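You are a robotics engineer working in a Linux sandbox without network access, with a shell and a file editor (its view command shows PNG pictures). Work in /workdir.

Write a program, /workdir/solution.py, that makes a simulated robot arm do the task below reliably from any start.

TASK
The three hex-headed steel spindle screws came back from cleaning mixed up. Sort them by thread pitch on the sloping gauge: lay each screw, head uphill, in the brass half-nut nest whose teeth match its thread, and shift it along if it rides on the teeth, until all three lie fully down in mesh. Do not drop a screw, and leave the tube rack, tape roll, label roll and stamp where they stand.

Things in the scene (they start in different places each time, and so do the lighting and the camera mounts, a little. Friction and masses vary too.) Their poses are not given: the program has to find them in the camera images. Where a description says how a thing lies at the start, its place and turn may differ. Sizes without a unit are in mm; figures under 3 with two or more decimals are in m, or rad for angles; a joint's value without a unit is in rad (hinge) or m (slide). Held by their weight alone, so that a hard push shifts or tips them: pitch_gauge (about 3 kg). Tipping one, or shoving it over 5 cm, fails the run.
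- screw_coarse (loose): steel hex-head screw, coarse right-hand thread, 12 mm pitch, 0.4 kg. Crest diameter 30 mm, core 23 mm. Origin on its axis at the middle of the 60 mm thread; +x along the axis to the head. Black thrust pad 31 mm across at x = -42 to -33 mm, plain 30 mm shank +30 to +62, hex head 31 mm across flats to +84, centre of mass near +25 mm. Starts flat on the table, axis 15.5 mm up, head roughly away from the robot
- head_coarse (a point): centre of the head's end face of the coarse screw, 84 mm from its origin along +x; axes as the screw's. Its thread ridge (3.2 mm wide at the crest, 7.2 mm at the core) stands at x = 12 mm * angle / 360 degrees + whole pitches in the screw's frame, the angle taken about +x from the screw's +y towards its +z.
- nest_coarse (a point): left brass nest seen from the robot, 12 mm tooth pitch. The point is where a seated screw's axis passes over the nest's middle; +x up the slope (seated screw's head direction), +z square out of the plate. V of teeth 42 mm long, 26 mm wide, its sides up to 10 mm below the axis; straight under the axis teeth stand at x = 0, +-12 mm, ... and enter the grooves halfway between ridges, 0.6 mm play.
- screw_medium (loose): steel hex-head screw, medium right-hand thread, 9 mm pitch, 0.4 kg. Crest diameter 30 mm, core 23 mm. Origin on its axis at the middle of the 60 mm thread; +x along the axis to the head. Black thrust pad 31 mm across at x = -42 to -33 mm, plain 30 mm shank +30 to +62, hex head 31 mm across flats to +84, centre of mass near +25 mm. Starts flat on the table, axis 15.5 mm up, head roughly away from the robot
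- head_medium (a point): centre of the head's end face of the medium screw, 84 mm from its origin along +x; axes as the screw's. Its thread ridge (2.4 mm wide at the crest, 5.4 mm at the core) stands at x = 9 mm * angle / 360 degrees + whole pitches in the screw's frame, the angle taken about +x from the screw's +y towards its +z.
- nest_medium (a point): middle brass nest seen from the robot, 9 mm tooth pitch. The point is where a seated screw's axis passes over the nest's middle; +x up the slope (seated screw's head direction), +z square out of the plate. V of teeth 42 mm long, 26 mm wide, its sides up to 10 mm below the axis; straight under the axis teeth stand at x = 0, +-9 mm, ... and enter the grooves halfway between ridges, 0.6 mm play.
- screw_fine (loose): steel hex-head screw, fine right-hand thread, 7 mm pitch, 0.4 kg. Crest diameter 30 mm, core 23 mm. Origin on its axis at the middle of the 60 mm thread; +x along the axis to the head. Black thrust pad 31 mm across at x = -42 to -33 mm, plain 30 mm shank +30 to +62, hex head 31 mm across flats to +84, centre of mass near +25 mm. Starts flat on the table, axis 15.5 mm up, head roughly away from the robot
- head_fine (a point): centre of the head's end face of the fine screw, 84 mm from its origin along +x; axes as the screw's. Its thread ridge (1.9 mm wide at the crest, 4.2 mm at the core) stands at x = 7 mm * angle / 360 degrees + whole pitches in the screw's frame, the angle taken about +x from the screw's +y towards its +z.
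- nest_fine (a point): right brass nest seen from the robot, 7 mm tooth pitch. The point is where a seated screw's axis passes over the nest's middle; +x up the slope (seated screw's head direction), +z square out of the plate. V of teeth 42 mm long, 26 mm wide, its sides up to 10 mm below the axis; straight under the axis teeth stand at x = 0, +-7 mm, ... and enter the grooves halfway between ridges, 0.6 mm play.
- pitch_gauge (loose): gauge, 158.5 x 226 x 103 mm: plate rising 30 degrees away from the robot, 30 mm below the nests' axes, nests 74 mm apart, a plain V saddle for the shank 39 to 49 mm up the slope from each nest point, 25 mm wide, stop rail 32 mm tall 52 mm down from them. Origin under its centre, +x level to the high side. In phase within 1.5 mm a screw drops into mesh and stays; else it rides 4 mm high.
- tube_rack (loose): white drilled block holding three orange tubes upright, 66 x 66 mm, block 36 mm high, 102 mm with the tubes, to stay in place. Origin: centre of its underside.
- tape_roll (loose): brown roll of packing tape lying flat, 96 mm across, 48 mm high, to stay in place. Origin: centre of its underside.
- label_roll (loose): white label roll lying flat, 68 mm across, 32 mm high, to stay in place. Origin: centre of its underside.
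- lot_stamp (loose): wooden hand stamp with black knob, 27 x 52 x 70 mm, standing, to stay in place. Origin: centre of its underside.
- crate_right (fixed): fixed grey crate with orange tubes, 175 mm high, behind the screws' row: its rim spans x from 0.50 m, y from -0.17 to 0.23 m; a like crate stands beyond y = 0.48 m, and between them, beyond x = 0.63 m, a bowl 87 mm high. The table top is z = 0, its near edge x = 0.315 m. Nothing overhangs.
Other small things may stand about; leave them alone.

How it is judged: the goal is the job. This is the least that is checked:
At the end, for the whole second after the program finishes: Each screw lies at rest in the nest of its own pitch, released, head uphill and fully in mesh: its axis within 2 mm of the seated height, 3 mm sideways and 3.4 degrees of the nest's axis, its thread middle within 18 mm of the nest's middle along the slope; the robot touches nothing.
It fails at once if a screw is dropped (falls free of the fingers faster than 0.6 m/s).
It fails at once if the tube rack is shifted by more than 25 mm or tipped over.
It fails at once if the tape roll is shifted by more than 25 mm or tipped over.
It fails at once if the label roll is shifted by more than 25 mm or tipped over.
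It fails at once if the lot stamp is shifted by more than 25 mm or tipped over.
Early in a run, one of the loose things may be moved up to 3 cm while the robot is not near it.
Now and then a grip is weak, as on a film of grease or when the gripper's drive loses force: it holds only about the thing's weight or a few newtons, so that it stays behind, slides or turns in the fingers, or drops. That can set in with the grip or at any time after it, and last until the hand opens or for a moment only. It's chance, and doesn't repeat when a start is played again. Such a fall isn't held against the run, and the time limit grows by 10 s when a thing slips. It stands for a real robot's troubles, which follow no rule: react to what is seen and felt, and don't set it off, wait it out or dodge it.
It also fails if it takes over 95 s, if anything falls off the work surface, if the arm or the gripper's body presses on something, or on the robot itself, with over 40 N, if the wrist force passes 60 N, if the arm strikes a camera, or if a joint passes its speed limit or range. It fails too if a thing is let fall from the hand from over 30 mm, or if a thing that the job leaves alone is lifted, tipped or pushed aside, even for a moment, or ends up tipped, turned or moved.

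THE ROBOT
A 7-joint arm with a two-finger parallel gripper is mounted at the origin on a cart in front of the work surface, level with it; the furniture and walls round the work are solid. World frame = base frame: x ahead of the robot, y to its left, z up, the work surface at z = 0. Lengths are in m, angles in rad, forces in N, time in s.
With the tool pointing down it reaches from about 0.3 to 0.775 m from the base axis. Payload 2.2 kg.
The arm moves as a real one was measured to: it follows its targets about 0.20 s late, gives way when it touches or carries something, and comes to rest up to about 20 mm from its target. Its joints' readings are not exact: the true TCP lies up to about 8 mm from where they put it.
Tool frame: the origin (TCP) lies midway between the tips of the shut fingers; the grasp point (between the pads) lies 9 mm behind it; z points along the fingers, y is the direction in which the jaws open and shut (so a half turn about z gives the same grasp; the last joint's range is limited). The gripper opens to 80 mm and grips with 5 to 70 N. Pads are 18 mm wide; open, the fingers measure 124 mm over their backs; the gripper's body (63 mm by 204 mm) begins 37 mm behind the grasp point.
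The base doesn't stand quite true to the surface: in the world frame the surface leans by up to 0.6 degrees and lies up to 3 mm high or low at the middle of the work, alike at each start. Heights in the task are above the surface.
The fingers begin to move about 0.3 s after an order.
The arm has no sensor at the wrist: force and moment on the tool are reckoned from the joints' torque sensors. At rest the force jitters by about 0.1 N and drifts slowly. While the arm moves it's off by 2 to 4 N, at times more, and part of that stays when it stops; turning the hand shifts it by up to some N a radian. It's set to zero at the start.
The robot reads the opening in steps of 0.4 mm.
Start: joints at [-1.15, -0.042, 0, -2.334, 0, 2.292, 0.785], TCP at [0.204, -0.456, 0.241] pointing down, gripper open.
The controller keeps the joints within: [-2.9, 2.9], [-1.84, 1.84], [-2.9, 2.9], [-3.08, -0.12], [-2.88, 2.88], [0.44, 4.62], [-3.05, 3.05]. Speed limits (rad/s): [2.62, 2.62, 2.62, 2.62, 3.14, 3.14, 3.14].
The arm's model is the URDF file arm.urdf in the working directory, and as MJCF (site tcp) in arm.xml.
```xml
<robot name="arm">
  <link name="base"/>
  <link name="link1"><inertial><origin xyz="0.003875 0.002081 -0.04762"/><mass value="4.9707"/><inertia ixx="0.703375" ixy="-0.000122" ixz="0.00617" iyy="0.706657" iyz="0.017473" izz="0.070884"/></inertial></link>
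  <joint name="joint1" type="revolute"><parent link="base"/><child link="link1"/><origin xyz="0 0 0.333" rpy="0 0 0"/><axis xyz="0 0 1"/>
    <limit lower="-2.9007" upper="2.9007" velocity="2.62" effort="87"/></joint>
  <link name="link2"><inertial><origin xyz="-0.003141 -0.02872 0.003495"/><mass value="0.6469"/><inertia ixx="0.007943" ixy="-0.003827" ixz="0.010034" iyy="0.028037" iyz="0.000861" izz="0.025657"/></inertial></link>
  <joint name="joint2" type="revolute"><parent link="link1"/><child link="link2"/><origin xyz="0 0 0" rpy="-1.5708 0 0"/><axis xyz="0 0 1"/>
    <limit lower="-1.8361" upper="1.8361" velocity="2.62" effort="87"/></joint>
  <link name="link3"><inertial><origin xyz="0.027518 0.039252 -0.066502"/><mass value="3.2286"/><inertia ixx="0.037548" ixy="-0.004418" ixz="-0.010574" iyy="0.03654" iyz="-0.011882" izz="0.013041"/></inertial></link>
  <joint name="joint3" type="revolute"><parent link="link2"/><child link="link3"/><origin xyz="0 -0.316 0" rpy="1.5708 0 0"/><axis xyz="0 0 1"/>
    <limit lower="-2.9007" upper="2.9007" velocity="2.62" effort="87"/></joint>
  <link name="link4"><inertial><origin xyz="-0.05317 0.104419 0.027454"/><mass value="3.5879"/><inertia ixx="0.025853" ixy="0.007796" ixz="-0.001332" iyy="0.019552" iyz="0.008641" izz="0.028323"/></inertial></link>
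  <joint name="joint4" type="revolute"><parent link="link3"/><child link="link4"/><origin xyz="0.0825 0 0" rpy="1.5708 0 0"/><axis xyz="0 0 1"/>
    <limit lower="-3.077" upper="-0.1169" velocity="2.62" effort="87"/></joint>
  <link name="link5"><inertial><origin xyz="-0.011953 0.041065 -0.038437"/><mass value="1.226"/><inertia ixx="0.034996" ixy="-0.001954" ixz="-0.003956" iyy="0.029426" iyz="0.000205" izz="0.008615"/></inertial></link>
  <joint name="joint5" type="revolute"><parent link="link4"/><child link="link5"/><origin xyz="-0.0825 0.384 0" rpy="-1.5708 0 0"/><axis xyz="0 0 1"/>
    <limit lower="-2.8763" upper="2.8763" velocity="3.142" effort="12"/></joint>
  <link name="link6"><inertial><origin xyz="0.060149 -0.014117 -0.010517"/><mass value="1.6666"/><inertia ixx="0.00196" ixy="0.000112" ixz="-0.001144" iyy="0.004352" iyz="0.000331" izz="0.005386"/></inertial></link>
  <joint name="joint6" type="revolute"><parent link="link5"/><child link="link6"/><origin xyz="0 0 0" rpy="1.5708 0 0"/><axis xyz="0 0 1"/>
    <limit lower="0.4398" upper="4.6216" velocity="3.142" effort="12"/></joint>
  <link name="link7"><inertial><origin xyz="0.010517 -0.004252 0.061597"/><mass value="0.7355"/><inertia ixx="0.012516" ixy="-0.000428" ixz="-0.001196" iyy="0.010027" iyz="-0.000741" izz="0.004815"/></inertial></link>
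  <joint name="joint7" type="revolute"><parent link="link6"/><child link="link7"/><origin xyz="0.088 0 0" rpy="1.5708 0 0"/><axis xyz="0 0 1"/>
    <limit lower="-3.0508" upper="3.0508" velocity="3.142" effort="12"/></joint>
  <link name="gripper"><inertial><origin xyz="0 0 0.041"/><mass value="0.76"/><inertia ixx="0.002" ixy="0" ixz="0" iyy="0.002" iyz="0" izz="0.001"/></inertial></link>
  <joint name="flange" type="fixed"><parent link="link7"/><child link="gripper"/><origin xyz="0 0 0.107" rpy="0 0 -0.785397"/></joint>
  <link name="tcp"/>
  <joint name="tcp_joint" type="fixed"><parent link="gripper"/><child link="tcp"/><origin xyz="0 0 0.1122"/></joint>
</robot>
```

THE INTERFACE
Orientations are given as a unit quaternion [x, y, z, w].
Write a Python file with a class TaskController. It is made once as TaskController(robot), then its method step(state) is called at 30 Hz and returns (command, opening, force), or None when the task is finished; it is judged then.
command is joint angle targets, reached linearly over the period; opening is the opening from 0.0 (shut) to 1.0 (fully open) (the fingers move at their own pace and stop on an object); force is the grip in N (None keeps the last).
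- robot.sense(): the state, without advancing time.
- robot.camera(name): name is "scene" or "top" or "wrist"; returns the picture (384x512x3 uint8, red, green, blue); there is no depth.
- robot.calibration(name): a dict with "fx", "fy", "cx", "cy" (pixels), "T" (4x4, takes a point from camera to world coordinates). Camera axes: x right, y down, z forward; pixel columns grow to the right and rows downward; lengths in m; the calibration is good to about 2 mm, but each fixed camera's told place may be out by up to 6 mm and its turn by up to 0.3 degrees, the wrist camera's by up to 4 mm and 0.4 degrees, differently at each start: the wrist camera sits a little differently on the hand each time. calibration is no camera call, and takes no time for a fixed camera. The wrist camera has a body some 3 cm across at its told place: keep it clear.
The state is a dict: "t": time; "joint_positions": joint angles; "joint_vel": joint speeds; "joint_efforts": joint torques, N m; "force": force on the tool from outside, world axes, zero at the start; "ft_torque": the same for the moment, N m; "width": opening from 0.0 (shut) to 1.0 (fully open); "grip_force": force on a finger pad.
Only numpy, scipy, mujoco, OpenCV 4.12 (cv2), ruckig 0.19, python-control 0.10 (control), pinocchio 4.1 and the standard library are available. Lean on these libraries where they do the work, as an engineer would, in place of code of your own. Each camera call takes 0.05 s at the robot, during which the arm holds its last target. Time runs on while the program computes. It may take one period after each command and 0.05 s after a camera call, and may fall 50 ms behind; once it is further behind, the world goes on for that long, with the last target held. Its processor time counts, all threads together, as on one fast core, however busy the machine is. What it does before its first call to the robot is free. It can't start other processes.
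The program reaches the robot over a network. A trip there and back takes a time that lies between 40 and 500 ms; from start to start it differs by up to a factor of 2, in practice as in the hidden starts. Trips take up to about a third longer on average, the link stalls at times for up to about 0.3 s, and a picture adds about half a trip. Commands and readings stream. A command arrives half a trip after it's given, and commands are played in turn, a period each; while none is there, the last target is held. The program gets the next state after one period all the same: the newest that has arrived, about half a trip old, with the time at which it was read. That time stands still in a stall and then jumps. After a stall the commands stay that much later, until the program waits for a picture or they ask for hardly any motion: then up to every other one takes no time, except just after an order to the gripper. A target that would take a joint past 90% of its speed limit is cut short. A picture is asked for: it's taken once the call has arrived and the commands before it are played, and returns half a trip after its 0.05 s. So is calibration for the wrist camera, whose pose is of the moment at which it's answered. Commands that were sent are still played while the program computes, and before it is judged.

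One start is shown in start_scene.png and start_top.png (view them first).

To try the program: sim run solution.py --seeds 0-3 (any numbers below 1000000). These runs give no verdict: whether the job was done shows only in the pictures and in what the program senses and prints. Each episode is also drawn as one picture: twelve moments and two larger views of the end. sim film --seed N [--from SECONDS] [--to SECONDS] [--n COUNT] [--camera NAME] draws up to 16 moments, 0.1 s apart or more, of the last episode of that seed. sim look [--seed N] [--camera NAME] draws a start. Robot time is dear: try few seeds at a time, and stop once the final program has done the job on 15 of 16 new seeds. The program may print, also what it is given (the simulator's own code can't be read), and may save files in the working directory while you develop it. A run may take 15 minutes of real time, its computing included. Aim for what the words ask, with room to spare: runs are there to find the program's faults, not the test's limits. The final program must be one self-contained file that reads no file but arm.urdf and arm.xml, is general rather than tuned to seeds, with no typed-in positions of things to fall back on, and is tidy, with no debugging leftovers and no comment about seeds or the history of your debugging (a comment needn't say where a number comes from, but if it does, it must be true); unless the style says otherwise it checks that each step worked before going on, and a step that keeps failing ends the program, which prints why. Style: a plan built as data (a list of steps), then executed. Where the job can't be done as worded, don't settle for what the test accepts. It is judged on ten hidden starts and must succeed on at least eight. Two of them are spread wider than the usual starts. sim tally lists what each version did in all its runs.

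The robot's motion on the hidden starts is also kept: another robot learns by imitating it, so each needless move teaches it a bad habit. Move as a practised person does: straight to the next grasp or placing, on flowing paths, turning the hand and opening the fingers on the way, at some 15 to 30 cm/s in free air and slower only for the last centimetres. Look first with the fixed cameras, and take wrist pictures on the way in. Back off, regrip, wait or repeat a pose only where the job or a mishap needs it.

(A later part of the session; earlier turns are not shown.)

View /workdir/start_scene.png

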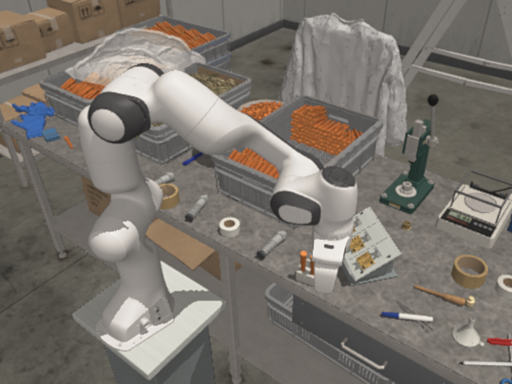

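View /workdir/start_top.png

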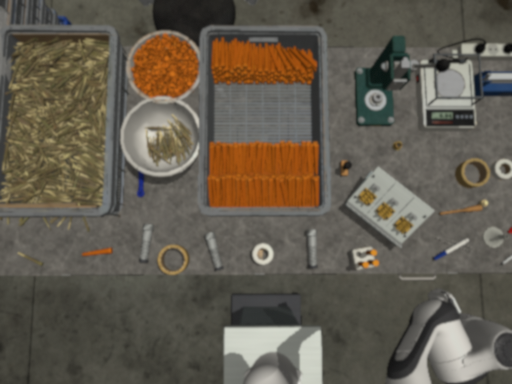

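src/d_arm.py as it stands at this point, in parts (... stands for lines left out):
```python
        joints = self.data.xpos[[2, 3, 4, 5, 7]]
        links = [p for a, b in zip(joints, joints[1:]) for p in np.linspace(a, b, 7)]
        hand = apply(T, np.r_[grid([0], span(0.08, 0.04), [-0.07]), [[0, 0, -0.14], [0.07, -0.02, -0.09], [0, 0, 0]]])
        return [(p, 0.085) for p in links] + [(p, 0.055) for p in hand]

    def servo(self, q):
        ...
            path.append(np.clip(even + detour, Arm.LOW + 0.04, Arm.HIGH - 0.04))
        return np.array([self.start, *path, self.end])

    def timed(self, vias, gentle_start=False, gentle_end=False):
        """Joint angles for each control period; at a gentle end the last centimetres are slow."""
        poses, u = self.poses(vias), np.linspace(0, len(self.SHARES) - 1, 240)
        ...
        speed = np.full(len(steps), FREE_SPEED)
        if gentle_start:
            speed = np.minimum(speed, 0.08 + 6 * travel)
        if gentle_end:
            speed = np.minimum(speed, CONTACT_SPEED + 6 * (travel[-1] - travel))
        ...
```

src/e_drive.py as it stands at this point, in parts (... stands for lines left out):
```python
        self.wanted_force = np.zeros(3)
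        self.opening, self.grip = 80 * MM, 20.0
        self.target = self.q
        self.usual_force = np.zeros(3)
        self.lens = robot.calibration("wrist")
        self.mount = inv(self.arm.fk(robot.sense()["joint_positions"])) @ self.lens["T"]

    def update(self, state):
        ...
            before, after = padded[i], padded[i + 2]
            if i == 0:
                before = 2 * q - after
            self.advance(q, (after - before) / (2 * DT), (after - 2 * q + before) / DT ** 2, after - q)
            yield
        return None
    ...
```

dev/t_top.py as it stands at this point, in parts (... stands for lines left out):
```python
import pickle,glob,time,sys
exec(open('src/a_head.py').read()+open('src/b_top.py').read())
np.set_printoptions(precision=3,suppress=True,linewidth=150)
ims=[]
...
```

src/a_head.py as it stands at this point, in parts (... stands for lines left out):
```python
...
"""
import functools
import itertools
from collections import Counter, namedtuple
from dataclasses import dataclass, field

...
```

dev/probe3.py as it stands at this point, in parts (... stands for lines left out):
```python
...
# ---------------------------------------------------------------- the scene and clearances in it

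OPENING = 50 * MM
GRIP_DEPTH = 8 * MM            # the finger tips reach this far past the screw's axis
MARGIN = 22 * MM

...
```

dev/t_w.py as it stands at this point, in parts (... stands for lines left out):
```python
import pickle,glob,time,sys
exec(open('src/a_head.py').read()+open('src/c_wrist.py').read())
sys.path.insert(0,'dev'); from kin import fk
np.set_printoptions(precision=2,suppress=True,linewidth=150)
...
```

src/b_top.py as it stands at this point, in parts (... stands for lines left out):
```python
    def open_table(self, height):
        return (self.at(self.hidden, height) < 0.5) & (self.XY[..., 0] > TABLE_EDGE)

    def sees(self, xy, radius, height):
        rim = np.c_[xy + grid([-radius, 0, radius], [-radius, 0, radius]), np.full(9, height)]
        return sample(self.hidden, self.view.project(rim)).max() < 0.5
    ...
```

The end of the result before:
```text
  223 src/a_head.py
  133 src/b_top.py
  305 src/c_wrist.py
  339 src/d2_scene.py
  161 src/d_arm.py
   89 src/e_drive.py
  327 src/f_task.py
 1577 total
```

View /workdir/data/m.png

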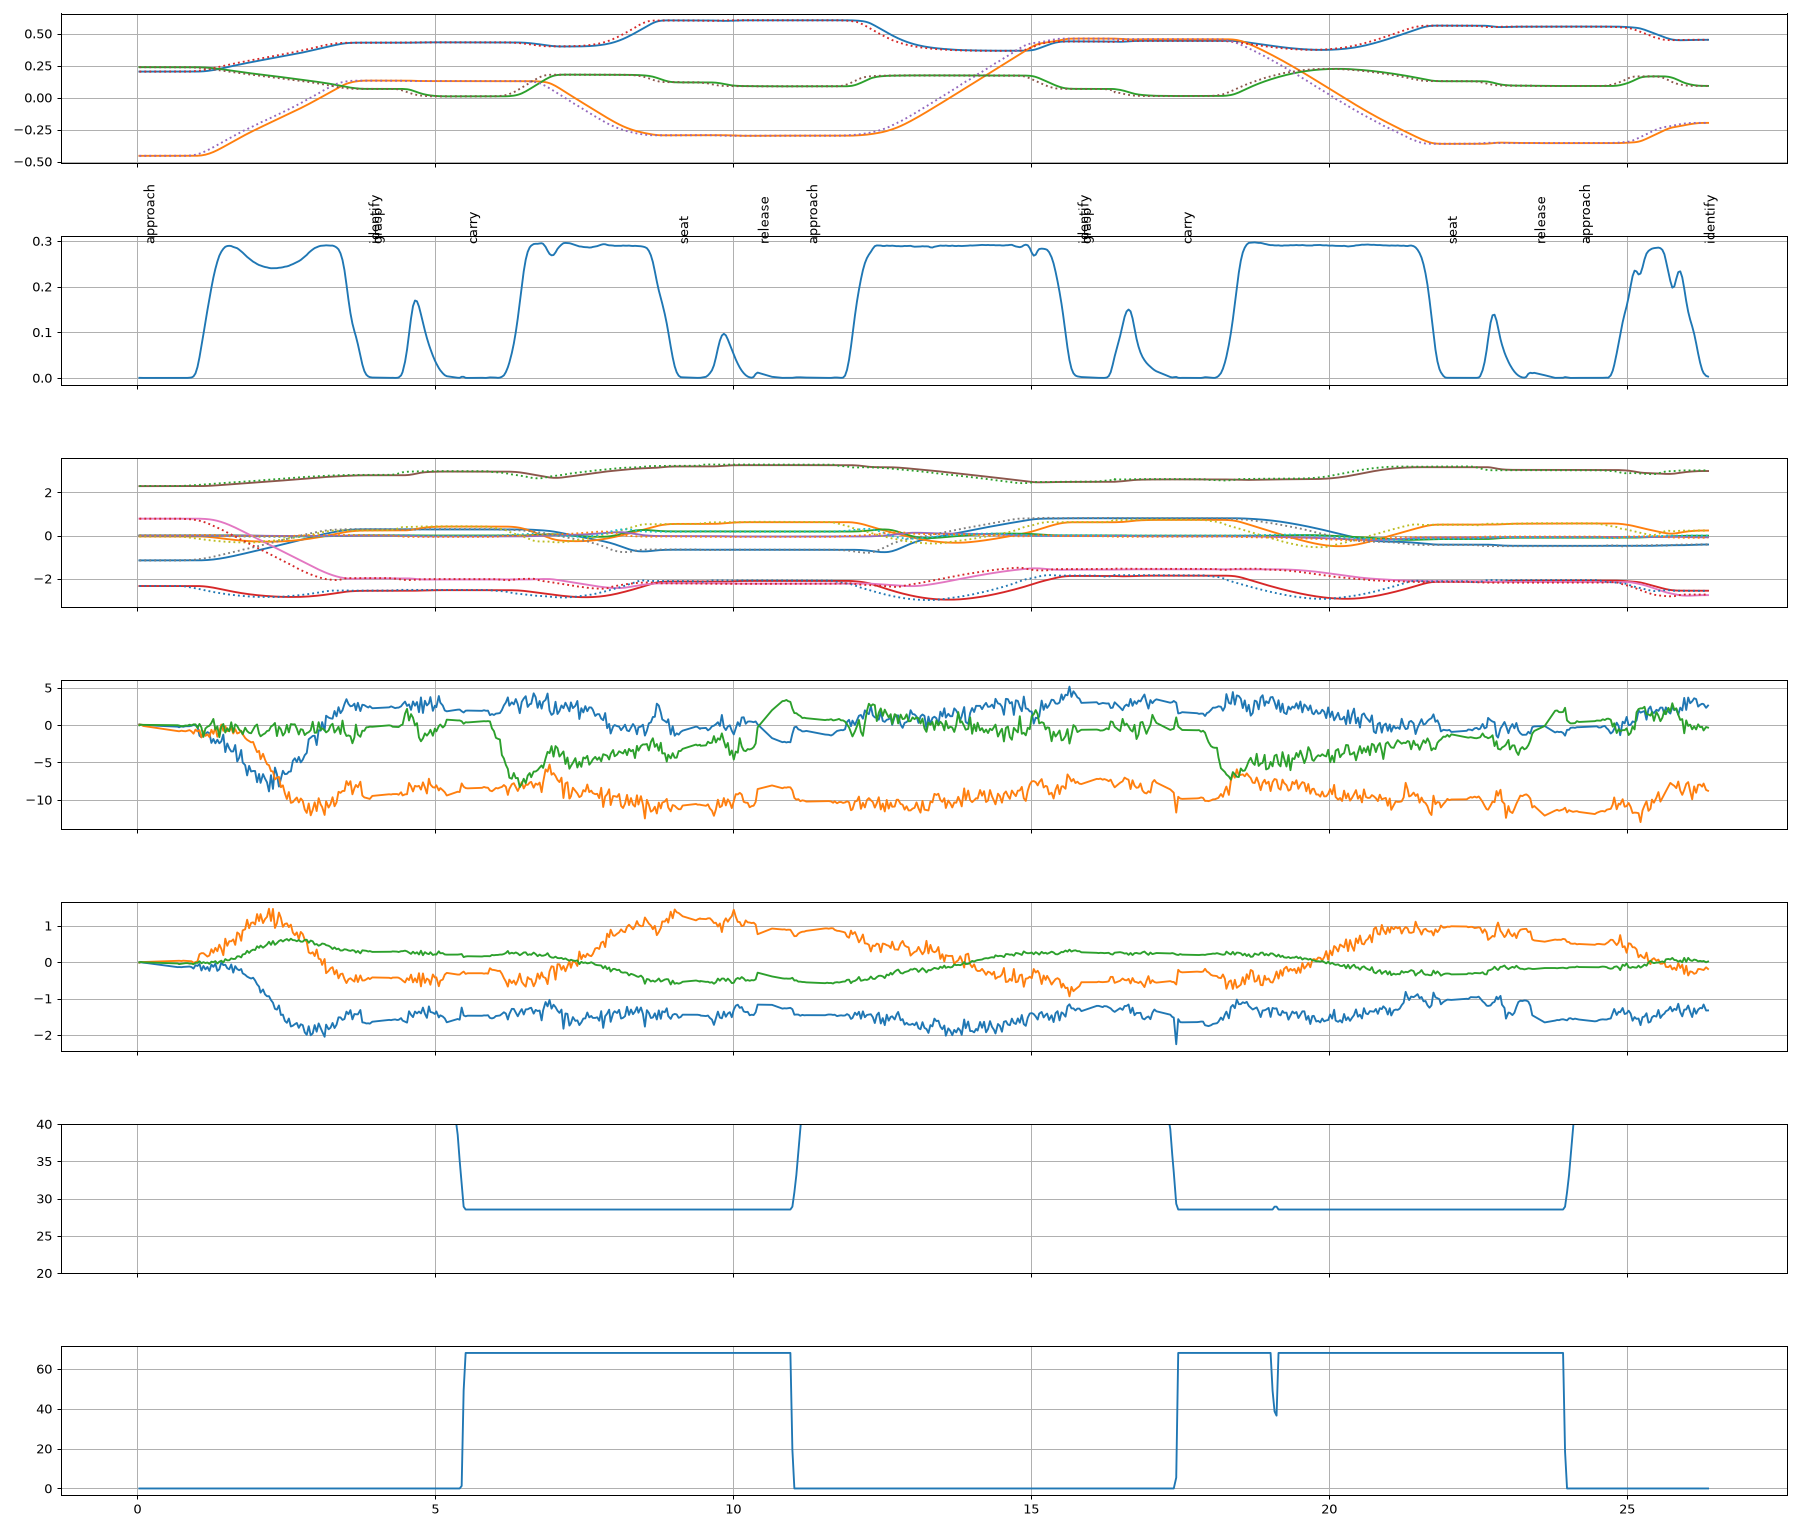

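```bash
cd /workdir; python3 - <<'E'
def sub(fn,*pairs):
    s=open(fn).read()
    for a,b in pairs:
        assert s.count(a)==1,(fn,a,s.count(a)); s=s.replace(a,b)
    open(fn,'w').write(s)
sub('src/d_arm.py',("""        return [(p, 0.085) for p in links] + [(p, 0.055) for p in hand]""",
"""        housing = self.data.xpos[5] + grid([0], [0.08], [0, -0.06, -0.12]) @ self.data.xmat[5].reshape(3, 3).T
        return [(p, 0.085) for p in (*links, *housing)] + [(p, 0.06) for p in hand]"""))
sub('src/e_drive.py',("""            self.advance(q, (after""","""            self.trail.append(q)
            self.advance(q, (after"""),("""        self.usual_force = np.zeros(3)
""","""        self.usual_force = np.zeros(3)
        self.trail = deque([self.q], 35)                      # the last stretch of motion
"""))
sub('src/a_head.py',("Counter, namedtuple","Counter, deque, namedtuple"))
sub('src/d2_scene.py',
("GRIP_DEPTH = 7 * MM ","GRIP_DEPTH = 8 * MM "),
("PICK_HOVER, NEST_HOVER = 60 * MM, 34 * MM","PICK_HOVER, NEST_HOVER = 60 * MM, 30 * MM"),
("""    kind: str = None
""","""    kind: str = None
    evidence: Counter = field(default_factory=Counter)     # summed thread scores of each kind
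    either_way: bool = False       # its head may be at either end of T
    shunned: list = field(default_factory=list)            # grasps on which the hand was blocked
"""),
("""        first = len(self.things)
        self.things += [(1, [box(scene.gauge, *np.array(corners) * MM, 2 * MM)]) for corners in (
            ((-21, -87, -30), (49, 87, -14)), ((-60, -113, -70), (96, 113, -30)), ((-60, -113, -30), (-52, 113, 2)))]
        self.nests = first
""","""        self.things += [(1, [box(scene.gauge, *np.array(corners) * MM, 2 * MM)]) for corners in (
            ((-60, -113, -70), (96, 113, -30)), ((-60, -113, -30), (-52, 113, 2)))]               # plate, rail
        self.nests = len(self.things)
        self.things.append((1, [box(scene.nest(kind), *np.array(corners) * MM, MM) for kind in THREADS for corners in (
            ((-21, -13, -30), (21, 13, -10)), ((-21, -25, -30), (21, 25, -22)), ((39, -13, -30), (49, 13, -10)))]))
"""),
("-22: 0.25, -36: 0.3}, [-25, -12, 0, 12, 22, 30])","-22: 0.25, -35: 0.3, -43: 0.5},\n                               [-25, -12, 0, 12, 22, 33])"),
("""    def __init__(self, arm, scene, screw):
        self.arm, self.scene, self.screw = arm, scene, screw
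        self.room = Room(scene, screw)
""","""    def __init__(self, arm, scene, screw):
        self.arm, self.scene, self.screw = arm, scene, screw
        self.room = Room(scene, screw)
"""),
("""        return self.room.crowding(gaps)

    def nest_roll""","""        return self.room.crowding(gaps) + 2 * self.screw.shunned.count(grasp[:2])

    def nest_roll"""),
("""        grasps, seen = [], set()
        for cost, grasp in PULLING_GRASPS:
            if grasp[:2] not in seen:
                cost += self.pick_cost(T, grasp, 1.2)
                if cost < 1.5:
                    seen.add(grasp[:2])
                    grasps.append((cost, grasp))
        options = sorted(((a + b, (grasp, goal)) for a, grasp in sorted(grasps)[:6] for b, goal in places[:60]),
                         key=lambda option: option[0])
""","""        grasps = {}
        for cost, grasp in PULLING_GRASPS:
            least = grasps.get(grasp[:2], (limit,))[0]
            if cost < least and (cost := cost + self.pick_cost(T, grasp, least - cost)) < least:
                grasps[grasp[:2]] = cost, grasp
        options = sorted(((a + b, (grasp, goal)) for a, grasp in sorted(grasps.values())[:6] for b, goal in places[:60]),
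                         key=lambda option: option[0])
"""),
("""            allowed = np.minimum(self.room.gaps(start @ hold, start) - 3 * MM, 3 * MM)
""","""            allowed = np.minimum(np.minimum(*(self.room.gaps(S @ hold, S) for S in (start, goal))) - 3 * MM, 3 * MM)
"""),
("def vias(limit, rise, inset, aside):","def vias(limit, first_rise, last_rise, inset, aside):"),
("""min(a[2], b[2]) + rise)
""","""min(a[2], b[2]) + np.where(shares < 0.5, first_rise, last_rise))
"""),
("+ 0.3 * places[:, 2].mean() +","+ 0.8 * places[:, 2].mean() +"),
("""        choices = ([1, 0.47, 0.435, 0.4, 0.365], [0, 0.025, 0.05, 0.08, 0.12, 0.17], [0, 0.07], [0, -0.03, 0.03])
        shape = (0.435, 0.08, 0.07, 0) if distance > 0.15 else (1, 0, 0, 0)
        for i in (0, 1, 3, 2, 0, 1):
""","""        rises = [0, 0.02, 0.04, 0.06, 0.09, 0.12, 0.16]
        choices = [1, 0.47, 0.435, 0.4, 0.365], rises, rises, [0, 0.07], [0, -0.03, 0.03]
        shape = (0.435, 0.09, 0.09, 0.07, 0) if distance > 0.15 else (1, 0, 0, 0, 0)
        for i in (0, 1, 2, 4, 3, 0, 1, 2):
"""))
sub('src/c_wrist.py',("""    def search_screw(self, T, frame, stages):""","""    def search_screw(self, T, frame, stages, ignore=()):"""),
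("""        cover = self.cover(self.fingers, 2)
        evidence = cv2.merge([self.edges()""","""        cover = self.cover([*self.fingers, *ignore], 2)
        evidence = cv2.merge([self.edges()"""),
("""    def find_screw(self, T):
        \"\"\"A screw on the table, up to some centimetres from T.\"\"\"
        T = self.search_screw(T, T, [
            (grid(span(42 * MM, 3 * MM), span(42 * MM, 3 * MM), [0], [0], [0], span(16 * DEG, 4 * DEG)), 3 * MM),
            (grid(span(4 * MM, MM), span(3 * MM, MM), span(12 * MM, 4 * MM), [0], [0], span(3 * DEG, 1.5 * DEG)), MM)])
        return self.fit_screw(T, None, T, (0.01, 0.01, 0.01, 1e-4, 0.01, 0.1), (4, 2))
""","""    def find_screw(self, T, ignore, reach=(42 * MM, 42 * MM), swing=16 * DEG, tilt=0.0):
        \"\"\"The pose of a loose screw near T, elsewhere than in the shapes `ignore`.\"\"\"
        step = 3 * MM if max(reach) < 0.05 else 4 * MM
        T = self.search_screw(T, T, [
            (grid(span(reach[0], step), span(reach[1], step), [0], [0], [0], span(swing, max(4 * DEG, swing / 4))), step),
            (grid(span(4 * MM, MM), span(3 * MM, MM), span(12 * MM, 4 * MM), [0], span(tilt, 6 * DEG),
                  span(4 * DEG, 2 * DEG)), MM)], ignore)
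        return self.fit_screw(T, None, T, (0.01, 0.01, 0.01, 1e-4, 0.01 + tilt, 0.1), (4, 2)).T
"""),
("""        frame = self.tool @ shift(z=-7 * MM)
        sigma = (0.002, 0.002, 0.002, 0.08, 0.05, 0.05)
""","""        frame, sigma = self.tool @ shift(z=-GRIP_DEPTH), IN_HAND
"""),
("span(90 * DEG, 5 * DEG)","span(50 * DEG, 5 * DEG)"),
("""ON_TABLE = (0.01, 0.01, 0.01, 1, 0.01, 0.1)       # doubt about a screw's pose, as a twist in its own frame
""","""ON_TABLE = (0.01, 0.01, 0.01, 1, 0.02, 0.1)       # doubt about a screw's pose, as a twist along its axis
IN_HAND = (0.002, 0.002, 0.002, 0.08, 0.05, 0.05)
"""))
E
cat > src/f_task.py <<'E'

# ---------------------------------------------------------------- the job

FETCH = ["approach", "identify", "make_room", "grasp"]
LAY = ["carry", "seat", "release"]
PLAN = ["survey", *FETCH, *LAY, *FETCH, *LAY, *FETCH, *LAY, "withdraw"]

# After a mishap, these steps replace what was left to do for the current screw.
REMEDIES = {
    "layout unclear": ["survey"],
    "screw not seen": ["find_screw", *FETCH, *LAY],
    "screw moved": [*FETCH, *LAY],
    "hand blocked": ["back_off", *FETCH, *LAY],
    "no grip": ["let_go", *FETCH, *LAY],
    "screw left behind": ["let_go", *FETCH, *LAY],
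    "screw fell": ["let_go", "find_screw", *FETCH, *LAY],
    "screw slipped": ["check_hold", *LAY],
    "load blocked": ["back_off", "check_hold", *LAY],
    "screw askew": ["put_down", *FETCH, *LAY],
    "gauge not seen": ["find_gauge", *LAY],
    "not in mesh": LAY,
    "rose on release": ["grip", "seat", "release"],
    "fell into mesh": ["accept"],
}
ATTEMPTS = 4                   # of one step with one screw

GRIP_FORCE = 68.0
UP = np.array([0, 0, 1.0])
WEIGHT = 9.81 * SCREW_MASS * Arm.MASS_SCALE * UP
SEATED_Z = -1.7 * MM           # height over its nest point at which the camera measures a screw in mesh


class Mishap(Exception):
    """Its first argument is a key of REMEDIES."""


def roll_of(T):
    return np.arctan2(T[2, 1], T[1, 1])


def mesh_shift(thread, roll):
    """How far up the slope from the nest's middle a screw turned by `roll` has its grooves over the teeth."""
    return 1.5 * MM + wrap(thread.pitch * (roll / (2 * np.pi) - 0.25) - 1.5 * MM, thread.pitch)


def in_mesh(lie, tolerance=1.7 * MM):
    """Whether a screw at the pose `lie` in its nest's frame is fully down, head uphill."""
    return lie[2, 3] < SEATED_Z + tolerance and abs(lie[1, 3]) < 2.5 * MM and abs(lie[0, 3]) < 15 * MM and \
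        lie[0, 0] > np.cos(2.8 * DEG)


class TaskController:

    def __init__(self, robot):
        self.driver = Driver(robot)
        self.arm = self.driver.arm
        self.scene = None
        self.gauge_seen = False    # by the wrist camera
        self.screw = None          # the one being worked on
        self.planner = None
        self.chosen = None         # the grasp for it
        self.held = None           # its pose in the tool frame, while it is gripped
        self.leave = np.zeros(3)   # the way out from where the hand is
        self.job = self.execute(PLAN)

    def step(self, state):
        self.driver.update(state)
        return self.driver.command() if next(self.job, "finished") is None else None

    def execute(self, plan):
        agenda, failures = list(plan), Counter()
        while agenda:
            name = agenda[0]
            try:
                yield from getattr(self, name)() or ()
                del agenda[0]
            except Mishap as mishap:
                reason = mishap.args[0]
                print(f"{self.driver.state['t']:.1f} s, step {name}: {reason}")
                failures[name, self.screw] += 1
                if failures[name, self.screw] >= ATTEMPTS or reason not in REMEDIES:
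                    print(f"Giving up at step {name}: {reason}.")
                    return
                agenda[:agenda.index("release") + 1 if self.screw else 1] = REMEDIES[reason]
        print("All three screws lie in mesh.")

    # -- looking at the table

    def survey(self):
        """Calibrate the wrist camera on the fingers, and find everything with the top camera."""
        driver = self.driver
        error = (yield from driver.look()).mount_error()
        if error is not None:
            driver.mount = inv(error) @ driver.mount
        top = driver.look_down()
        gauge = top.gauge()
        if gauge is None:
            raise Mishap("layout unclear")
        self.scene = scene = Scene(gauge)
        row = (top.XY[..., 0] < 0.58) & (np.abs(top.XY[..., 1]) < 0.56) & self.free_table(top)
        scene.tubes = top.tubes(row)
        row &= self.free_table(top)
        scene.rolls = {name: xy for name in ROLLS if (xy := top.roll(name, row)) is not None}
        free = self.free_table(top)
        scene.clutter = top.clutter(free)
        found = top.screws(free & (top.XY[..., 0] < 0.64) & (top.XY[..., 1] > gauge[1, 3] - 0.1))[:3]
        scene.screws = [Screw(T if T[0, 0] > 0 else end_for_end(T)) for _, T in found]
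        if len(found) < 3:
            raise Mishap("layout unclear")

    def free_table(self, top):
        """The part of the top camera's chart on which neither the gauge, the rack nor a roll stands."""
        scene = self.scene
        taken = [(xy, ROLLS[name][0] + 12 * MM) for name, xy in scene.rolls.items()]
        if scene.tubes is not None:
            taken += [(scene.rack()[:2, 3], 50 * MM)] + [(xy, 45 * MM) for xy in scene.tubes]
        local = apply(inv(scene.gauge), np.dstack([top.XY, np.full(top.XY.shape[:2], 60 * MM)]))
        return np.all([box_distance(local, (-0.075, -0.128, -1), (0.125, 0.128, 1)) > 0] +
                      [top.distance(xy) > radius for xy, radius in taken], 0)

    def refresh(self):
        """Things may have been moved: find again those that the arm does not hide from the top camera."""
        scene, top = self.scene, self.driver.look_down()
        if not self.gauge_seen and top.sees(scene.gauge[:2, 3], 0.1, NEST_HEIGHT):
            gauge = top.gauge()
            scene.gauge = scene.gauge if gauge is None else gauge
        for name, xy in scene.rolls.items():
            if top.sees(xy, ROLLS[name][0] + 10 * MM, ROLLS[name][1]):
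                found = top.roll(name, top.distance(xy) < 45 * MM)
                scene.rolls[name] = xy if found is None else found
        if scene.tubes is not None and top.sees(scene.rack()[:2, 3], 45 * MM, TUBE_TOP):
            found = top.tubes(top.distance(scene.rack()[:2, 3]) < 75 * MM)
            scene.tubes = scene.tubes if found is None else found
        for screw in scene.loose():
            ends = screw_ends(screw.T)[:, :2]
            if screw is not self.screw and all(top.sees(end, 25 * MM, PAD_R) for end in ends):
                for score, T in top.screws(top.distance(ends.mean(0)) < 40 * MM, 1):
                    alignment = T[:3, 0] @ screw.T[:3, 0]
                    if score > SCREW_SCORE and abs(alignment) > np.cos(25 * DEG):
                        screw.T = T if alignment > 0 else end_for_end(T)
        return top

    # -- moving

    def replan(self):
        self.planner = Planner(self.arm, self.scene, self.screw)

    def travel(self, goal, arrive, watch=None, **pace):
        driver = self.driver
        joints = self.planner.route(driver.q, goal, self.leave, arrive, self.held, **pace)
        self.leave = np.zeros(3)
        if not pace.get("gentle_end"):
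            driver.trim = np.zeros(7)
        trouble = yield from driver.follow(joints, watch or (lambda _: driver.bumped() and "hand blocked"))
        if trouble:
            raise Mishap(trouble)

    def load_watch(self, slips=True):
        """A watch for moves with the screw in hand."""
        driver = self.driver
        start, width, force = driver.tool()[:2, 3], driver.width(), driver.state["grip_force"]

        def watch(_):
            if driver.width() < 24 * MM:
                now = self.arm.fk(driver.state["joint_positions"])
                if now[2, 3] < 0.09 and np.linalg.norm(now[:2, 3] - start) < 30 * MM:
                    return "screw left behind"
                self.screw.T = now @ self.held
                return "screw fell"
            if slips and (abs(driver.width() - width) > MM or driver.state["grip_force"] < 0.75 * force):
                return "screw slipped"
            return driver.bumped() and "load blocked"
        return watch

    def back_off(self):
        if self.held is None:
            self.driver.opening = OPENING
        yield from self.driver.step_to(self.arm.fk(self.driver.trail[0]))

    def withdraw(self):
        yield from self.driver.step_to(shift(*1.5 * self.leave) @ self.driver.tool(), gentle_start=True)

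    # -- picking up

    def next_screw(self):
        """The screw that is easiest to reach, even if something near it should yet be moved."""
        def difficulty(screw):
            cost, grasp = Planner(self.arm, self.scene, screw).grasp(limit=1.6)
            hand = hand_on(screw.T, grasp or Grasp(27 * MM, 0))
            room = Room(self.scene, screw, doubt=30 * MM)
            return 1.5 * cost + min(room.crowding(room.gaps(hand)), 20) / 20 + \
                0.2 * np.linalg.norm((hand - self.driver.tool())[:3, 3])
        loose = self.scene.loose()
        return min(loose, key=difficulty) if len(loose) > 1 else loose[0]

    def approach(self):
        """Go to where the wrist camera has a good view of the screw."""
        self.screw = self.screw or self.next_screw()
        self.replan()
        grasp = self.planner.grasp(limit=2.5)[1] or self.planner.grasp(PULLING_GRASPS)[1]
        viewpoint = self.planner.viewpoint(grasp)
        self.driver.opening = OPENING
        yield from self.travel(viewpoint, -viewpoint[:3, 2] * 25 * MM)

    def other_screws(self):
        """Shapes that cover the screws not being worked on."""
        return [shape for screw in self.scene.screws if screw is not self.screw for shape in
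                screw_shapes(screw.T if screw.seat is None else self.scene.gauge @ screw.seat)]

    def try_threads(self, view, T):
        """Fits of a screw at T with each thread that is not yet in a nest."""
        done = {screw.kind for screw in self.scene.screws if screw.seat is not None}
        return {kind: view.fit_thread(T, THREADS[kind], upright(T), ON_TABLE) for kind in THREADS if kind not in done}

    def weigh_threads(self, fits):
        screw = self.screw
        screw.evidence.update({kind: fit.thread_score for kind, fit in fits.items()})
        screw.kind = max(fits, key=screw.evidence.get)
        return fits[screw.kind]

    def identify(self):
        """Measure the screw's pose, pitch and thread phase."""
        screw, scene = self.screw, self.scene
        view = yield from self.driver.look()
        expected = upright(screw.T)
        guesses = [expected, end_for_end(expected)] if screw.either_way else [expected]
        fits = max((self.try_threads(view, view.find_screw(T, self.other_screws())) for T in guesses),
                   key=lambda fits: max(fit.support + fit.thread_score for fit in fits.values()))
        if max(fit.support for fit in fits.values()) < SUPPORT:
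            raise Mishap("screw not seen")
        screw.T, screw.either_way = self.weigh_threads(fits).T, False
        offset = (screw.T - expected)[:3, 3]
        if screw.evidence[screw.kind] == fits[screw.kind].thread_score and np.linalg.norm(offset) < 16 * MM:
            scene.offset = offset * (1, 1, 0.7)
        self.replan()

    def make_room(self):
        """If no grasp suits both the screw's place and its nest, move the screw to a better place first."""
        driver = self.driver
        cost, self.chosen = self.planner.grasp()
        relocation = cost > REGRASP_COST + 0.7 and self.planner.relocation(cost - REGRASP_COST)
        if not relocation:
            if cost > 25:
                raise Mishap("no room for the hand")
            return
        grasp, goal, lift = relocation
        yield from self.close_on(grasp)
        hold = turn(x=grasp.roll) @ hold_of(grasp)
        hand = shift(z=self.screw.T[2, 3] - PAD_R if abs(self.screw.T[2, 3] - PAD_R) < 8 * MM else 0) @ goal @ hold
        vias = [T[:3, 3] + 1.33 * lift * UP for T in (driver.tool(), hand)]
        self.held, driver.wanted_force = inv(hold), WEIGHT
        joints = Move(self.arm, driver.q, self.arm.posture(hand)).timed(vias, gentle_start=True, gentle_end=True)
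        trouble = yield from driver.follow(joints, self.load_watch(slips=False))
        if trouble:
            raise Mishap("screw askew" if trouble == "load blocked" else trouble)
        self.screw.T = hand @ self.held
        yield from self.let_go()
        raise Mishap("screw moved")

    def close_on(self, grasp):
        driver = self.driver
        hand = hand_on(upright(self.screw.T), grasp)

        def watch(seconds_left):
            if driver.bumped():
                self.screw.shunned.append(grasp[:2])
                return "hand blocked"
            if seconds_left < 0.35:
                driver.opening, driver.grip = 0, GRIP_FORCE

        yield from self.travel(hand, -hand[:3, 2] * 35 * MM, watch, gentle_end=True)
        if len(self.scene.loose()) > 1:
            self.refresh()
        yield from self.grip()

    def grip(self):
        """Close the fingers; if the grip feels weak, open them and close them again."""
        driver = self.driver
        for _ in range(3):
            driver.opening = 0
            firm = yield from driver.hold(0.9, lambda: driver.state["grip_force"] > 0.7 * GRIP_FORCE)
            if not 24 * MM < driver.width() < 40 * MM:
                break
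            if firm:
                return
            driver.opening = OPENING
            yield from driver.hold(1.0, lambda: driver.width() > 42 * MM)
        raise Mishap("no grip")

    def measure_hold(self, view):
        """Update how the screw sits in the fingers; while its pitch is in doubt, weigh that again."""
        screw = self.screw
        fit = view.fit_held(view.tool @ self.held, THREADS[screw.kind])
        (_, best), (_, second), *_ = screw.evidence.most_common() + [(None, -1)]
        if fit.support >= SUPPORT and (best - second < 0.15 or fit.thread_score < 0.4):
            kind, rival = screw.kind, self.weigh_threads(self.try_threads(view, fit.T))
            if kind != screw.kind or rival.support > fit.support:
                fit = rival
        if fit.support >= SUPPORT:
            self.held = inv(view.tool) @ fit.T
        return fit.support >= SUPPORT

    def grasp(self):
        """Grip the screw, and measure how it sits in the fingers."""
        screw, grasp = self.screw, self.chosen
        yield from self.close_on(grasp)
        view = yield from self.driver.look(touching=True)
        self.held = inv(turn(x=grasp.roll) @ hold_of(grasp)) @ inv(upright(screw.T)) @ screw.T
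        if not self.measure_hold(view):
            raise Mishap("no grip")
        screw.T = view.tool @ self.held
        self.leave = -view.tool[:3, 2] * 50 * MM

    def let_go(self):
        driver = self.driver
        driver.opening, driver.wanted_force, self.held = OPENING, np.zeros(3), None
        if driver.width() > 24 * MM:
            self.leave = -driver.tool()[:3, 2] * 35 * MM
            yield from driver.hold(1.2, lambda: driver.width() > 42 * MM)

    # -- laying down

    def meshing_pose(self):
        """The tool pose that puts the held screw in its nest, in phase with the teeth."""
        screw = upright(self.held, (0, 0, -1))
        roll = self.planner.nest_roll(inv(screw))[1]
        along = mesh_shift(THREADS[self.screw.kind], roll + roll_of(inv(screw) @ self.held))
        return self.scene.nest(self.screw.kind) @ pose((along, 0, SEATED_Z), (roll, 0, 0)) @ inv(screw)

    def carry(self):
        """Take the screw to just above its nest."""
        self.driver.wanted_force = WEIGHT
        self.replan()
        yield from self.travel(shift(z=NEST_HOVER) @ self.meshing_pose(), 20 * MM * UP, self.load_watch(),
                               gentle_start=True)

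    def locate_gauge(self, view, reach):
        scene = self.scene
        gauge, bolts = view.fit_gauge(scene.gauge, [] if self.held is None else [view.tool @ self.held],
                                      scene.seats(), reach, 0.005 if self.gauge_seen else 0.015)
        if bolts >= 3:
            scene.gauge, self.gauge_seen = gauge, True
        return bolts >= 3

    def lie(self, tool):
        """The held screw's pose in its nest's frame."""
        return inv(self.scene.nest(self.screw.kind)) @ tool @ self.held

    def seen_in_mesh(self):
        view = yield from self.driver.look(touching=True)
        seen = self.measure_hold(view)
        self.locate_gauge(view, 0)
        return seen and in_mesh(self.lie(view.tool))

    def seat(self):
        """Lay the screw in phase with the teeth; while it rides on them, shift it along."""
        driver, scene = self.driver, self.scene
        view = yield from driver.look(touching=not driver.wanted_force.any())
        self.judge_hold(view)
        if not self.locate_gauge(view, 40 * MM):
            raise Mishap("gauge not seen")
        self.replan()
        uphill, _, normal = scene.gauge[:3, :3].T
        pitch = THREADS[self.screw.kind].pitch
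        for nudge in [0, 0] + [side * d for d in np.arange(2.3 * MM, pitch / 2, 2.3 * MM) for side in (1, -1)]:
            goal = shift(*nudge * uphill) @ self.meshing_pose()
            height = (driver.tool() - goal)[:3, 3] @ normal
            vias = [goal[:3, 3] + normal * max(share * height, 7 * MM) for share in (0.75, 0.4)]
            driver.wanted_force = WEIGHT
            if (yield from driver.step_to(goal, vias, self.load_watch(slips=False), gentle_end=True)) == "screw fell":
                raise Mishap("screw fell")
            driver.wanted_force = -2 * normal
            felt = yield from driver.hold(
                0.3, lambda: in_mesh(self.lie(self.arm.fk(driver.state["joint_positions"])), 0.7 * MM))
            if felt or (yield from self.seen_in_mesh()):
                return
            if driver.width() < 24 * MM:
                raise Mishap("screw fell")
        self.leave = 20 * MM * normal
        raise Mishap("not in mesh")

    def release(self):
        """Open the fingers, and see that the screw stays down."""
        driver = self.driver
        driver.opening, driver.wanted_force = OPENING, -self.scene.gauge[:3, 2]
        yield from driver.hold(2 * DT)
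        if len(self.scene.loose()) > 1:
            self.refresh()
        driver.wanted_force = np.zeros(3)
        yield from driver.hold(1.2, lambda: driver.width() > 38 * MM)
        if not (yield from self.seen_in_mesh()):
            raise Mishap("rose on release")
        self.screw.T = driver.tool() @ self.held
        self.leave = 45 * MM * unit(UP + self.scene.gauge[:3, 2])
        self.accept()

    def accept(self):
        self.screw.seat = inv(self.scene.gauge) @ self.screw.T
        self.screw = self.held = None

    # -- after a mishap

    def judge_hold(self, view):
        """Raise a mishap unless the screw is still in the fingers in a way that can be laid in its nest."""
        if self.driver.width() < 24 * MM:
            self.screw.T = view.tool @ self.held
            raise Mishap("screw fell")
        before = upright(self.held, (0, 0, -1))
        if not self.measure_hold(view):
            raise Mishap("screw askew")
        after = upright(self.held, (0, 0, -1))
        if np.abs(twist(inv(before) @ after) / ((3 * MM,) * 3 + (3 * DEG,) * 3)).max() > 1 and \
                self.planner.nest_roll(inv(after))[0] > max(4, self.planner.nest_roll(inv(before))[0] + 2):
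            raise Mishap("screw askew")

    def check_hold(self):
        yield from self.driver.hold(0.2)
        self.judge_hold((yield from self.driver.look()))

    def put_down(self):
        """Lay the screw on a free part of the table; pressing it flat turns it back in the fingers."""
        screw = upright(self.held, (0, 0, -1))
        lean = np.arctan2(screw[2, 0], -screw[0, 0])
        along = inv(screw)[0, 3] + GRIP_DEPTH * np.sin(-lean)
        grasp = Grasp(along, np.clip(lean, -20 * DEG, 20 * DEG))
        self.replan()
        here = self.driver.tool() @ screw
        _, goal = cheapest(self.planner.free_places(lying(here[0, 3], max(here[1, 3], -0.1), 0), 0.3),
                           lambda goal, budget: self.planner.pick_cost(goal, grasp, budget))
        depth = (shift(x=along) @ inv(shift(x=along)) @ screw @ shift(x=along))[2, 3]
        hand = hand_on(goal, grasp) @ shift(z=-depth - GRIP_DEPTH)
        self.leave = 30 * MM * UP
        try:
            yield from self.travel(hand, 50 * MM * UP, self.load_watch(slips=False), gentle_end=True)
        except Mishap as mishap:
            if mishap.args[0] != "load blocked" or self.driver.tool()[2, 3] > 40 * MM:
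                raise
        self.screw.T = goal
        yield from self.let_go()

    def stand_aside(self, y):
        """Move the hand along the table until the arm no longer hides the place y from the top camera."""
        here = self.driver.tool()[1, 3]
        goal_y = y - 0.36 if y > -0.05 and here < y + 0.1 else y + 0.33
        self.replan()
        yield from self.travel(pose((0.38, goal_y, 0.2), (0, 0, np.arctan2(goal_y, 0.38) / 2)) @ HAND_DOWN, np.zeros(3))

    def find_gauge(self):
        self.gauge_seen, self.leave = False, 30 * MM * UP
        yield from self.stand_aside(self.scene.gauge[1, 3])
        self.refresh()

    def find_screw(self):
        """Look for a screw that is not where it should be: on the gauge if it was last near it, and on the table."""
        near_gauge = np.linalg.norm((self.screw.T - self.scene.gauge)[:2, 3]) < 0.14
        self.driver.opening = OPENING
        yield from self.driver.hold(0.3)
        for search in (self.search_gauge, self.search_table)[::1 if near_gauge else -1]:
            if (yield from search()):
                return
        raise Mishap("screw not seen")

    def search_table(self):
        screw = self.screw
        for last_try in (False, True):
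            top = self.refresh()
            free = self.free_table(top) & (top.XY[..., 0] < 0.68) & (top.XY[..., 1] > -0.56)
            for other in self.scene.loose():
                if other is not screw:
                    free &= segment_distance(top.XY, *screw_ends(other.T)[:, :2]) > 22 * MM
            for score, T in top.screws(free, 3):
                if score > SCREW_SCORE + 0.1 * (not last_try) and \
                        all(top.sees(end[:2], 10 * MM, PAD_R) or last_try for end in screw_ends(T)):
                    screw.T, screw.either_way = T, True
                    return True
            if not last_try:
                yield from self.stand_aside(screw.T[1, 3])
        return False

    def search_gauge(self):
        screw, scene = self.screw, self.scene
        self.replan()
        nest_y = THREADS[screw.kind].nest_y if screw.kind else 0
        self.leave = 30 * MM * UP
        yield from self.travel(shift(z=0.1) @ scene.gauge @ shift(y=nest_y / 2) @ hold_of(Grasp(35 * MM, -10 * DEG)),
                               np.zeros(3))
        view = yield from self.driver.look()
        self.locate_gauge(view, 20 * MM)
        guesses = [scene.gauge @ pose((0, 0, -3 * MM), (0, 0, yaw)) for yaw in np.arange(6) * np.pi / 3]
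        fits = max((self.try_threads(view, view.find_screw(T, self.other_screws(), (0.1, 0.11), 28 * DEG, 12 * DEG))
                    for T in guesses), key=lambda fits: max(fit.support + fit.thread_score for fit in fits.values()))
        if max(fit.support for fit in fits.values()) < 0.7:
            return False
        screw.T = self.weigh_threads(fits).T
        if in_mesh(inv(scene.nest(screw.kind)) @ screw.T, 1.2 * MM):
            raise Mishap("fell into mesh")
        return True
E
python3 - <<'E'
s=open('/workdir/src/b_top.py').read()
s=s.replace('''    def sees(self''','''    def distance(self, xy):
        return np.hypot(self.XY[..., 0] - xy[0], self.XY[..., 1] - xy[1])

    def sees(self''')
open('/workdir/src/b_top.py','w').write(s)
s=open('/workdir/dev/logger.py').read()
a=s.index("    def in_mesh(s,lie):"); b=s.index("    def step(s,st):")
s=s[:a]+'''    def show(s,tag,lie):
        th=THREADS[s.screw.kind]
        P('     LIE',tag,s.screw.kind,in_mesh(lie),lie[:3,3]*1000,'ang',lie[1:3,0]/DEG,'phase err %.1f'%(wrap(lie[0,3]-mesh_shift(th,roll_of(lie)),th.pitch)*1000))
    def seen_in_mesh(s):
        s.show('felt',s.lie(s.arm.fk(s.driver.state['joint_positions'])))
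        r=yield from super().seen_in_mesh(); s.show('seen',s.lie(s.driver.tool())); return r
'''+s[b:]
s=s.replace("return (yield from f(*a,**k))","return f(*a,**k)")
s=s.replace("for n in('find_screw','fit_thread','fit_held')","_wrap(WristView,'find_screw',lambda s,a,r,dt:P('     find d',twist(inv(a[0])@r)*[1e3,1e3,1e3,57,57,57],'cpu %.2f'%dt))\nfor n in('fit_thread','fit_held')")
s=s.replace("if hasattr(s,n): setattr","if n not in('grip','accept'): setattr")
open('/workdir/dev/logger.py','w').write(s)
E
dev/go.sh 0-1
```

```text

seed 0: ran (47.95 s, 2.27 s of it while the program computed)
  peaks (forces smoothed over 0.04 s; joint_speed as a share of its limit): {'wrist_N': 9.84, 'joint_speed': 0.5}
  0.0 survey w 79.8 F 0 
  0.2 approach w 79.8 F 0 
  3.9 identify w 50.1 F 0 
     find d [16.2 -3.8  1.1  0.  -0.3  4.5] cpu 0.04
     fit_thread 12 sup 0.73 thr 0.83 roll 30 cpu 0.01
     fit_thread 9 sup 0.59 thr 0.41 roll -112 cpu 0.01
     fit_thread 7 sup 0.58 thr 0.43 roll 152 cpu 0.01
  4.1 make_room w 50.1 F 0 
  4.1 grasp w 50.1 F 0 ((27, 0, 0, 0), 'coarse', array([418. , 129.5]))
     fit_thread 12 sup 0.67 thr 0.84 roll -62 cpu 0.01
     fit_thread 12 sup 0.55 thr 0.57 roll 121 cpu 0.01
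     fit_held 12 sup 0.67 thr 0.84 d [ 5.4 -0.7 -2.9 91.7 -0.7  1.9] cpu 0.10
  5.8 carry w 28.9 F 63 
!! 7.1 s, step carry: screw left behind
  7.1 let_go w 0.4 F 0 
  7.1 approach w 0.4 F 0 
  7.9 identify w 40.1 F 0 
     find d [-12.8  -0.2  -1.1   0.    0.6  -0.4] cpu 0.03
     fit_thread 12 sup 0.96 thr 0.82 roll -4 cpu 0.02
     fit_thread 9 sup 0.72 thr 0.26 roll -160 cpu 0.02
     fit_thread 7 sup 0.72 thr 0.27 roll -163 cpu 0.01
  8.1 make_room w 49.7 F 0 
  8.1 grasp w 49.7 F 0 ((27, 0, 0, 0), 'coarse', array([400.1, 129.5]))
     fit_held 12 sup 0.83 thr 0.86 d [ 1.5  0.4 -0.4 -0.5  0.1  0.2] cpu 0.01
  9.7 carry w 28.5 F 68 
 12.9 seat w 28.5 F 68 
     fit_held 12 sup 0.89 thr 0.73 d [ 0.1 -0.4 -0.   0.3 -0.2  0.3] cpu 0.01
     gauge bolts 4 d [ 4.8 -2.2  0.2  0.3 -0.7  0.7] cpu 0.02
     LIE felt coarse True [-3.   0.  -0.8] ang [0.1 0. ] phase err -0.2
     fit_held 12 sup 0.96 thr 0.87 d [-0.1  0.2  0.3  2.1  0.  -0.1] cpu 0.01
     gauge bolts 4 d [-0.8  0.4  0.2  0.   0.   0. ] cpu 0.00
     LIE seen coarse True [-2.1 -0.2 -1.3] ang [0.2 0.1] phase err 0.7
 14.5 release w 28.5 F 68 
     LIE felt coarse True [-2.2 -0.4 -1.5] ang [0.2 0.1] phase err 0.6
     fit_held 12 sup 0.88 thr 0.78 d [ 1.4  0.7  0.   0.1 -0.5  0.4] cpu 0.01
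     gauge bolts 4 d [ 0.1  0.1 -0.  -0.  -0.   0. ] cpu 0.01
     LIE seen coarse True [-3.4  0.4 -1.5] ang [-0.3  0.5] phase err -0.5
 15.2 approach w 49.7 F 0 
 19.5 identify w 50.1 F 0 
     find d [ 6.7 -5.   3.9  0.  -0.6  0.2] cpu 0.02
     fit_thread 9 sup 0.89 thr 0.84 roll 87 cpu 0.01
     fit_thread 7 sup 0.74 thr 0.34 roll -155 cpu 0.01
 19.7 make_room w 50.1 F 0 
 19.7 grasp w 50.1 F 0 ((27, 0, 0, 0), 'medium', array([418.9, 455.5]))
     fit_thread 9 sup 0.73 thr 0.76 roll 12 cpu 0.01
     fit_thread 9 sup 0.73 thr 0.76 roll 12 cpu 0.01
     fit_held 9 sup 0.73 thr 0.76 d [ 3.7 -1.1 -3.  75.1 -2.4  3.6] cpu 0.09
 21.4 carry w 28.5 F 68 
 25.7 seat w 28.5 F 68 
     fit_held 9 sup 0.84 thr 0.82 d [ 1.3  0.1  1.3  4.9  2.6 -0.8] cpu 0.01
     gauge bolts 6 d [-0.2 -0.9 -0.9 -0.1 -0.   0.2] cpu 0.03
     LIE felt medium True [-2.4  0.8 -0.2] ang [-0.  0.] phase err -0.3
     fit_held 9 sup 0.87 thr 0.87 d [-0.  -0.2  0.3  5.1  0.1  0.2] cpu 0.01
     gauge bolts 6 d [-0.9  1.   0.5 -0.1 -0.  -0. ] cpu 0.01
     LIE seen medium True [-1.7 -0.1 -1.1] ang [-0.1 -0.1] phase err 0.5
 27.4 release w 28.5 F 68 
     LIE felt medium True [-1.7 -0.  -1.2] ang [-0.2 -0.1] phase err 0.5
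     fit_held 9 sup 0.93 thr 0.88 d [ 1.3  0.1 -0.   2.4 -0.2  0.1] cpu 0.01
     gauge bolts 6 d [ 0.1  0.1  0.1 -0.1  0.  -0.1] cpu 0.01
     LIE seen medium True [-2.9  0.1 -1.4] ang [-0.1  0.2] phase err -0.7
 28.2 approach w 49.7 F 0 
 30.1 identify w 50.1 F 0 
     find d [ 7.1 -1.2 -4.3  0.  -0.8  0.7] cpu 0.03
     fit_thread 7 sup 0.98 thr 0.76 roll -63 cpu 0.01
 30.4 make_room w 50.1 F 0 
     reloc ((-35, 22, 0, 0), array([ 390., -163.]), -17, 0.012) cpu 0.25
 34.2 let_go w 28.9 F 68 
!! 34.7 s, step make_room: screw moved
 34.7 approach w 42.0 F 1 
 36.4 identify w 50.1 F 0 
     find d [-2.3 -6.8  1.9 -0.  -0.7 -0.3] cpu 0.02
     fit_thread 7 sup 0.97 thr 0.87 roll -6 cpu 0.01
 36.6 make_room w 50.1 F 0 
 36.6 grasp w 50.1 F 0 ((27, 0, 0, 0), 'fine', array([ 385.8, -169. ]))
!! 37.7 s, step grasp: hand blocked
 37.7 back_off w 50.1 F 0 
 38.3 approach w 50.1 F 0 
 38.9 identify w 50.1 F 0 
     find d [ 3.4  5.2 -1.1 -0.  -0.4 -0.2] cpu 0.02
     fit_thread 7 sup 1.00 thr 0.88 roll -4 cpu 0.01
 39.1 make_room w 50.1 F 0 
 39.1 grasp w 50.1 F 0 ((39, 0, 0, 0), 'fine', array([ 390.6, -165.1]))
     fit_held 7 sup 0.95 thr 0.91 d [ 1.6  0.5 -1.3 -0.5  0.3  0.4] cpu 0.03
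 40.9 carry w 28.9 F 68 
 43.4 seat w 28.9 F 68 
     fit_held 7 sup 0.93 thr 0.84 d [ 0.  -0.1  0.  -0.1 -0.3  0.1] cpu 0.02
     gauge bolts 5 d [ 0.1 -1.1 -0.7 -0.1  0.   0. ] cpu 0.02
     LIE felt fine True [-1.9  0.2 -0.7] ang [0. 0.] phase err -0.0
     fit_held 7 sup 0.91 thr 0.87 d [-0.   0.  -0.   0.3 -0.1 -0. ] cpu 0.01
     gauge bolts 5 d [-0.7  0.5  0.1  0.   0.   0. ] cpu 0.01
     LIE seen fine True [-1.4 -0.1 -1.1] ang [0.  0.2] phase err 0.4
 45.1 release w 28.9 F 68 
     LIE felt fine True [-1.3 -0.1 -1.1] ang [0.  0.2] phase err 0.5
     fit_held 7 sup 0.92 thr 0.87 d [ 1.1  0.   0.2  1.6 -0.1  0.2] cpu 0.03
     gauge bolts 5 d [ 0.  -0.   0.1 -0.1  0.  -0. ] cpu 0.01
     LIE seen fine True [-2.3  0.2 -1.7] ang [-0.1  0.4] phase err -0.5
 45.8 withdraw w 49.7 F 0 
!! All three screws lie in mesh.
seed 1: ran (28.48 s, 0.82 s of it while the program computed)
  peaks (forces smoothed over 0.04 s; joint_speed as a share of its limit): {'wrist_N': 4.98, 'joint_speed': 0.59}
seed 0 drawn, picture: /workdir/pics/film_27_0.png
seed 1 drawn, picture: /workdir/pics/film_27_1.png
2 run
  0.0 survey w 79.8 F 0 
  0.2 approach w 79.8 F 0 
  4.2 identify w 50.1 F 0 
     find d [  9.  -10.3   0.7   0.   -0.9   0.1] cpu 0.04
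     fit_thread 12 sup 0.72 thr 0.30 roll -141 cpu 0.01
     fit_thread 9 sup 0.74 thr 0.37 roll 77 cpu 0.01
     fit_thread 7 sup 0.90 thr 0.71 roll -46 cpu 0.00
  4.4 make_room w 50.1 F 0 
  4.4 grasp w 50.1 F 0 ((27, 10, 6, 0), 'fine', array([403.2, 196.6]))
     fit_held 7 sup 0.81 thr 0.81 d [ 1.5  0.2 -2.5 -0.8 -0.9  1.9] cpu 0.02
  6.3 carry w 28.5 F 68 
 10.5 seat w 28.5 F 68 
     fit_held 7 sup 0.91 thr 0.81 d [ 0.1 -0.2 -0.7 -0.7 -0.5  0.1] cpu 0.01
     gauge bolts 2 d [  9.2 -11.2  -4.5  -0.3  -0.2   0.9] cpu 0.02
!! 10.7 s, step seat: gauge not seen
 10.7 find_gauge w 28.5 F 68 
 13.2 carry w 28.5 F 68 
 15.9 seat w 28.5 F 68 
     fit_held 7 sup 0.89 thr 0.82 d [-0.   0.   0.  -0.5 -0.   0.1] cpu 0.01
     gauge bolts 2 d [  9.2 -11.4  -4.6  -0.2  -0.3   0.9] cpu 0.02
!! 16.1 s, step seat: gauge not seen
 16.1 find_gauge w 28.5 F 68 
 18.7 carry w 28.5 F 68 
 21.4 seat w 28.5 F 68 
     fit_held 7 sup 0.90 thr 0.83 d [-0.   0.1  0.  -0.8 -0.   0.1] cpu 0.01
     gauge bolts 2 d [  9.2 -11.4  -4.7  -0.2  -0.3   0.9] cpu 0.02
!! 21.6 s, step seat: gauge not seen
 21.6 find_gauge w 28.5 F 68 
 24.1 carry w 28.5 F 68 
 26.9 seat w 28.5 F 68 
     fit_held 7 sup 0.91 thr 0.84 d [-0.   0.1  0.  -1.2 -0.   0.1] cpu 0.01
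     gauge bolts 2 d [  9.1 -11.4  -4.6  -0.3  -0.2   0.9] cpu 0.02
!! 27.1 s, step seat: gauge not seen
!! Giving up at step seat: gauge not seen.
```

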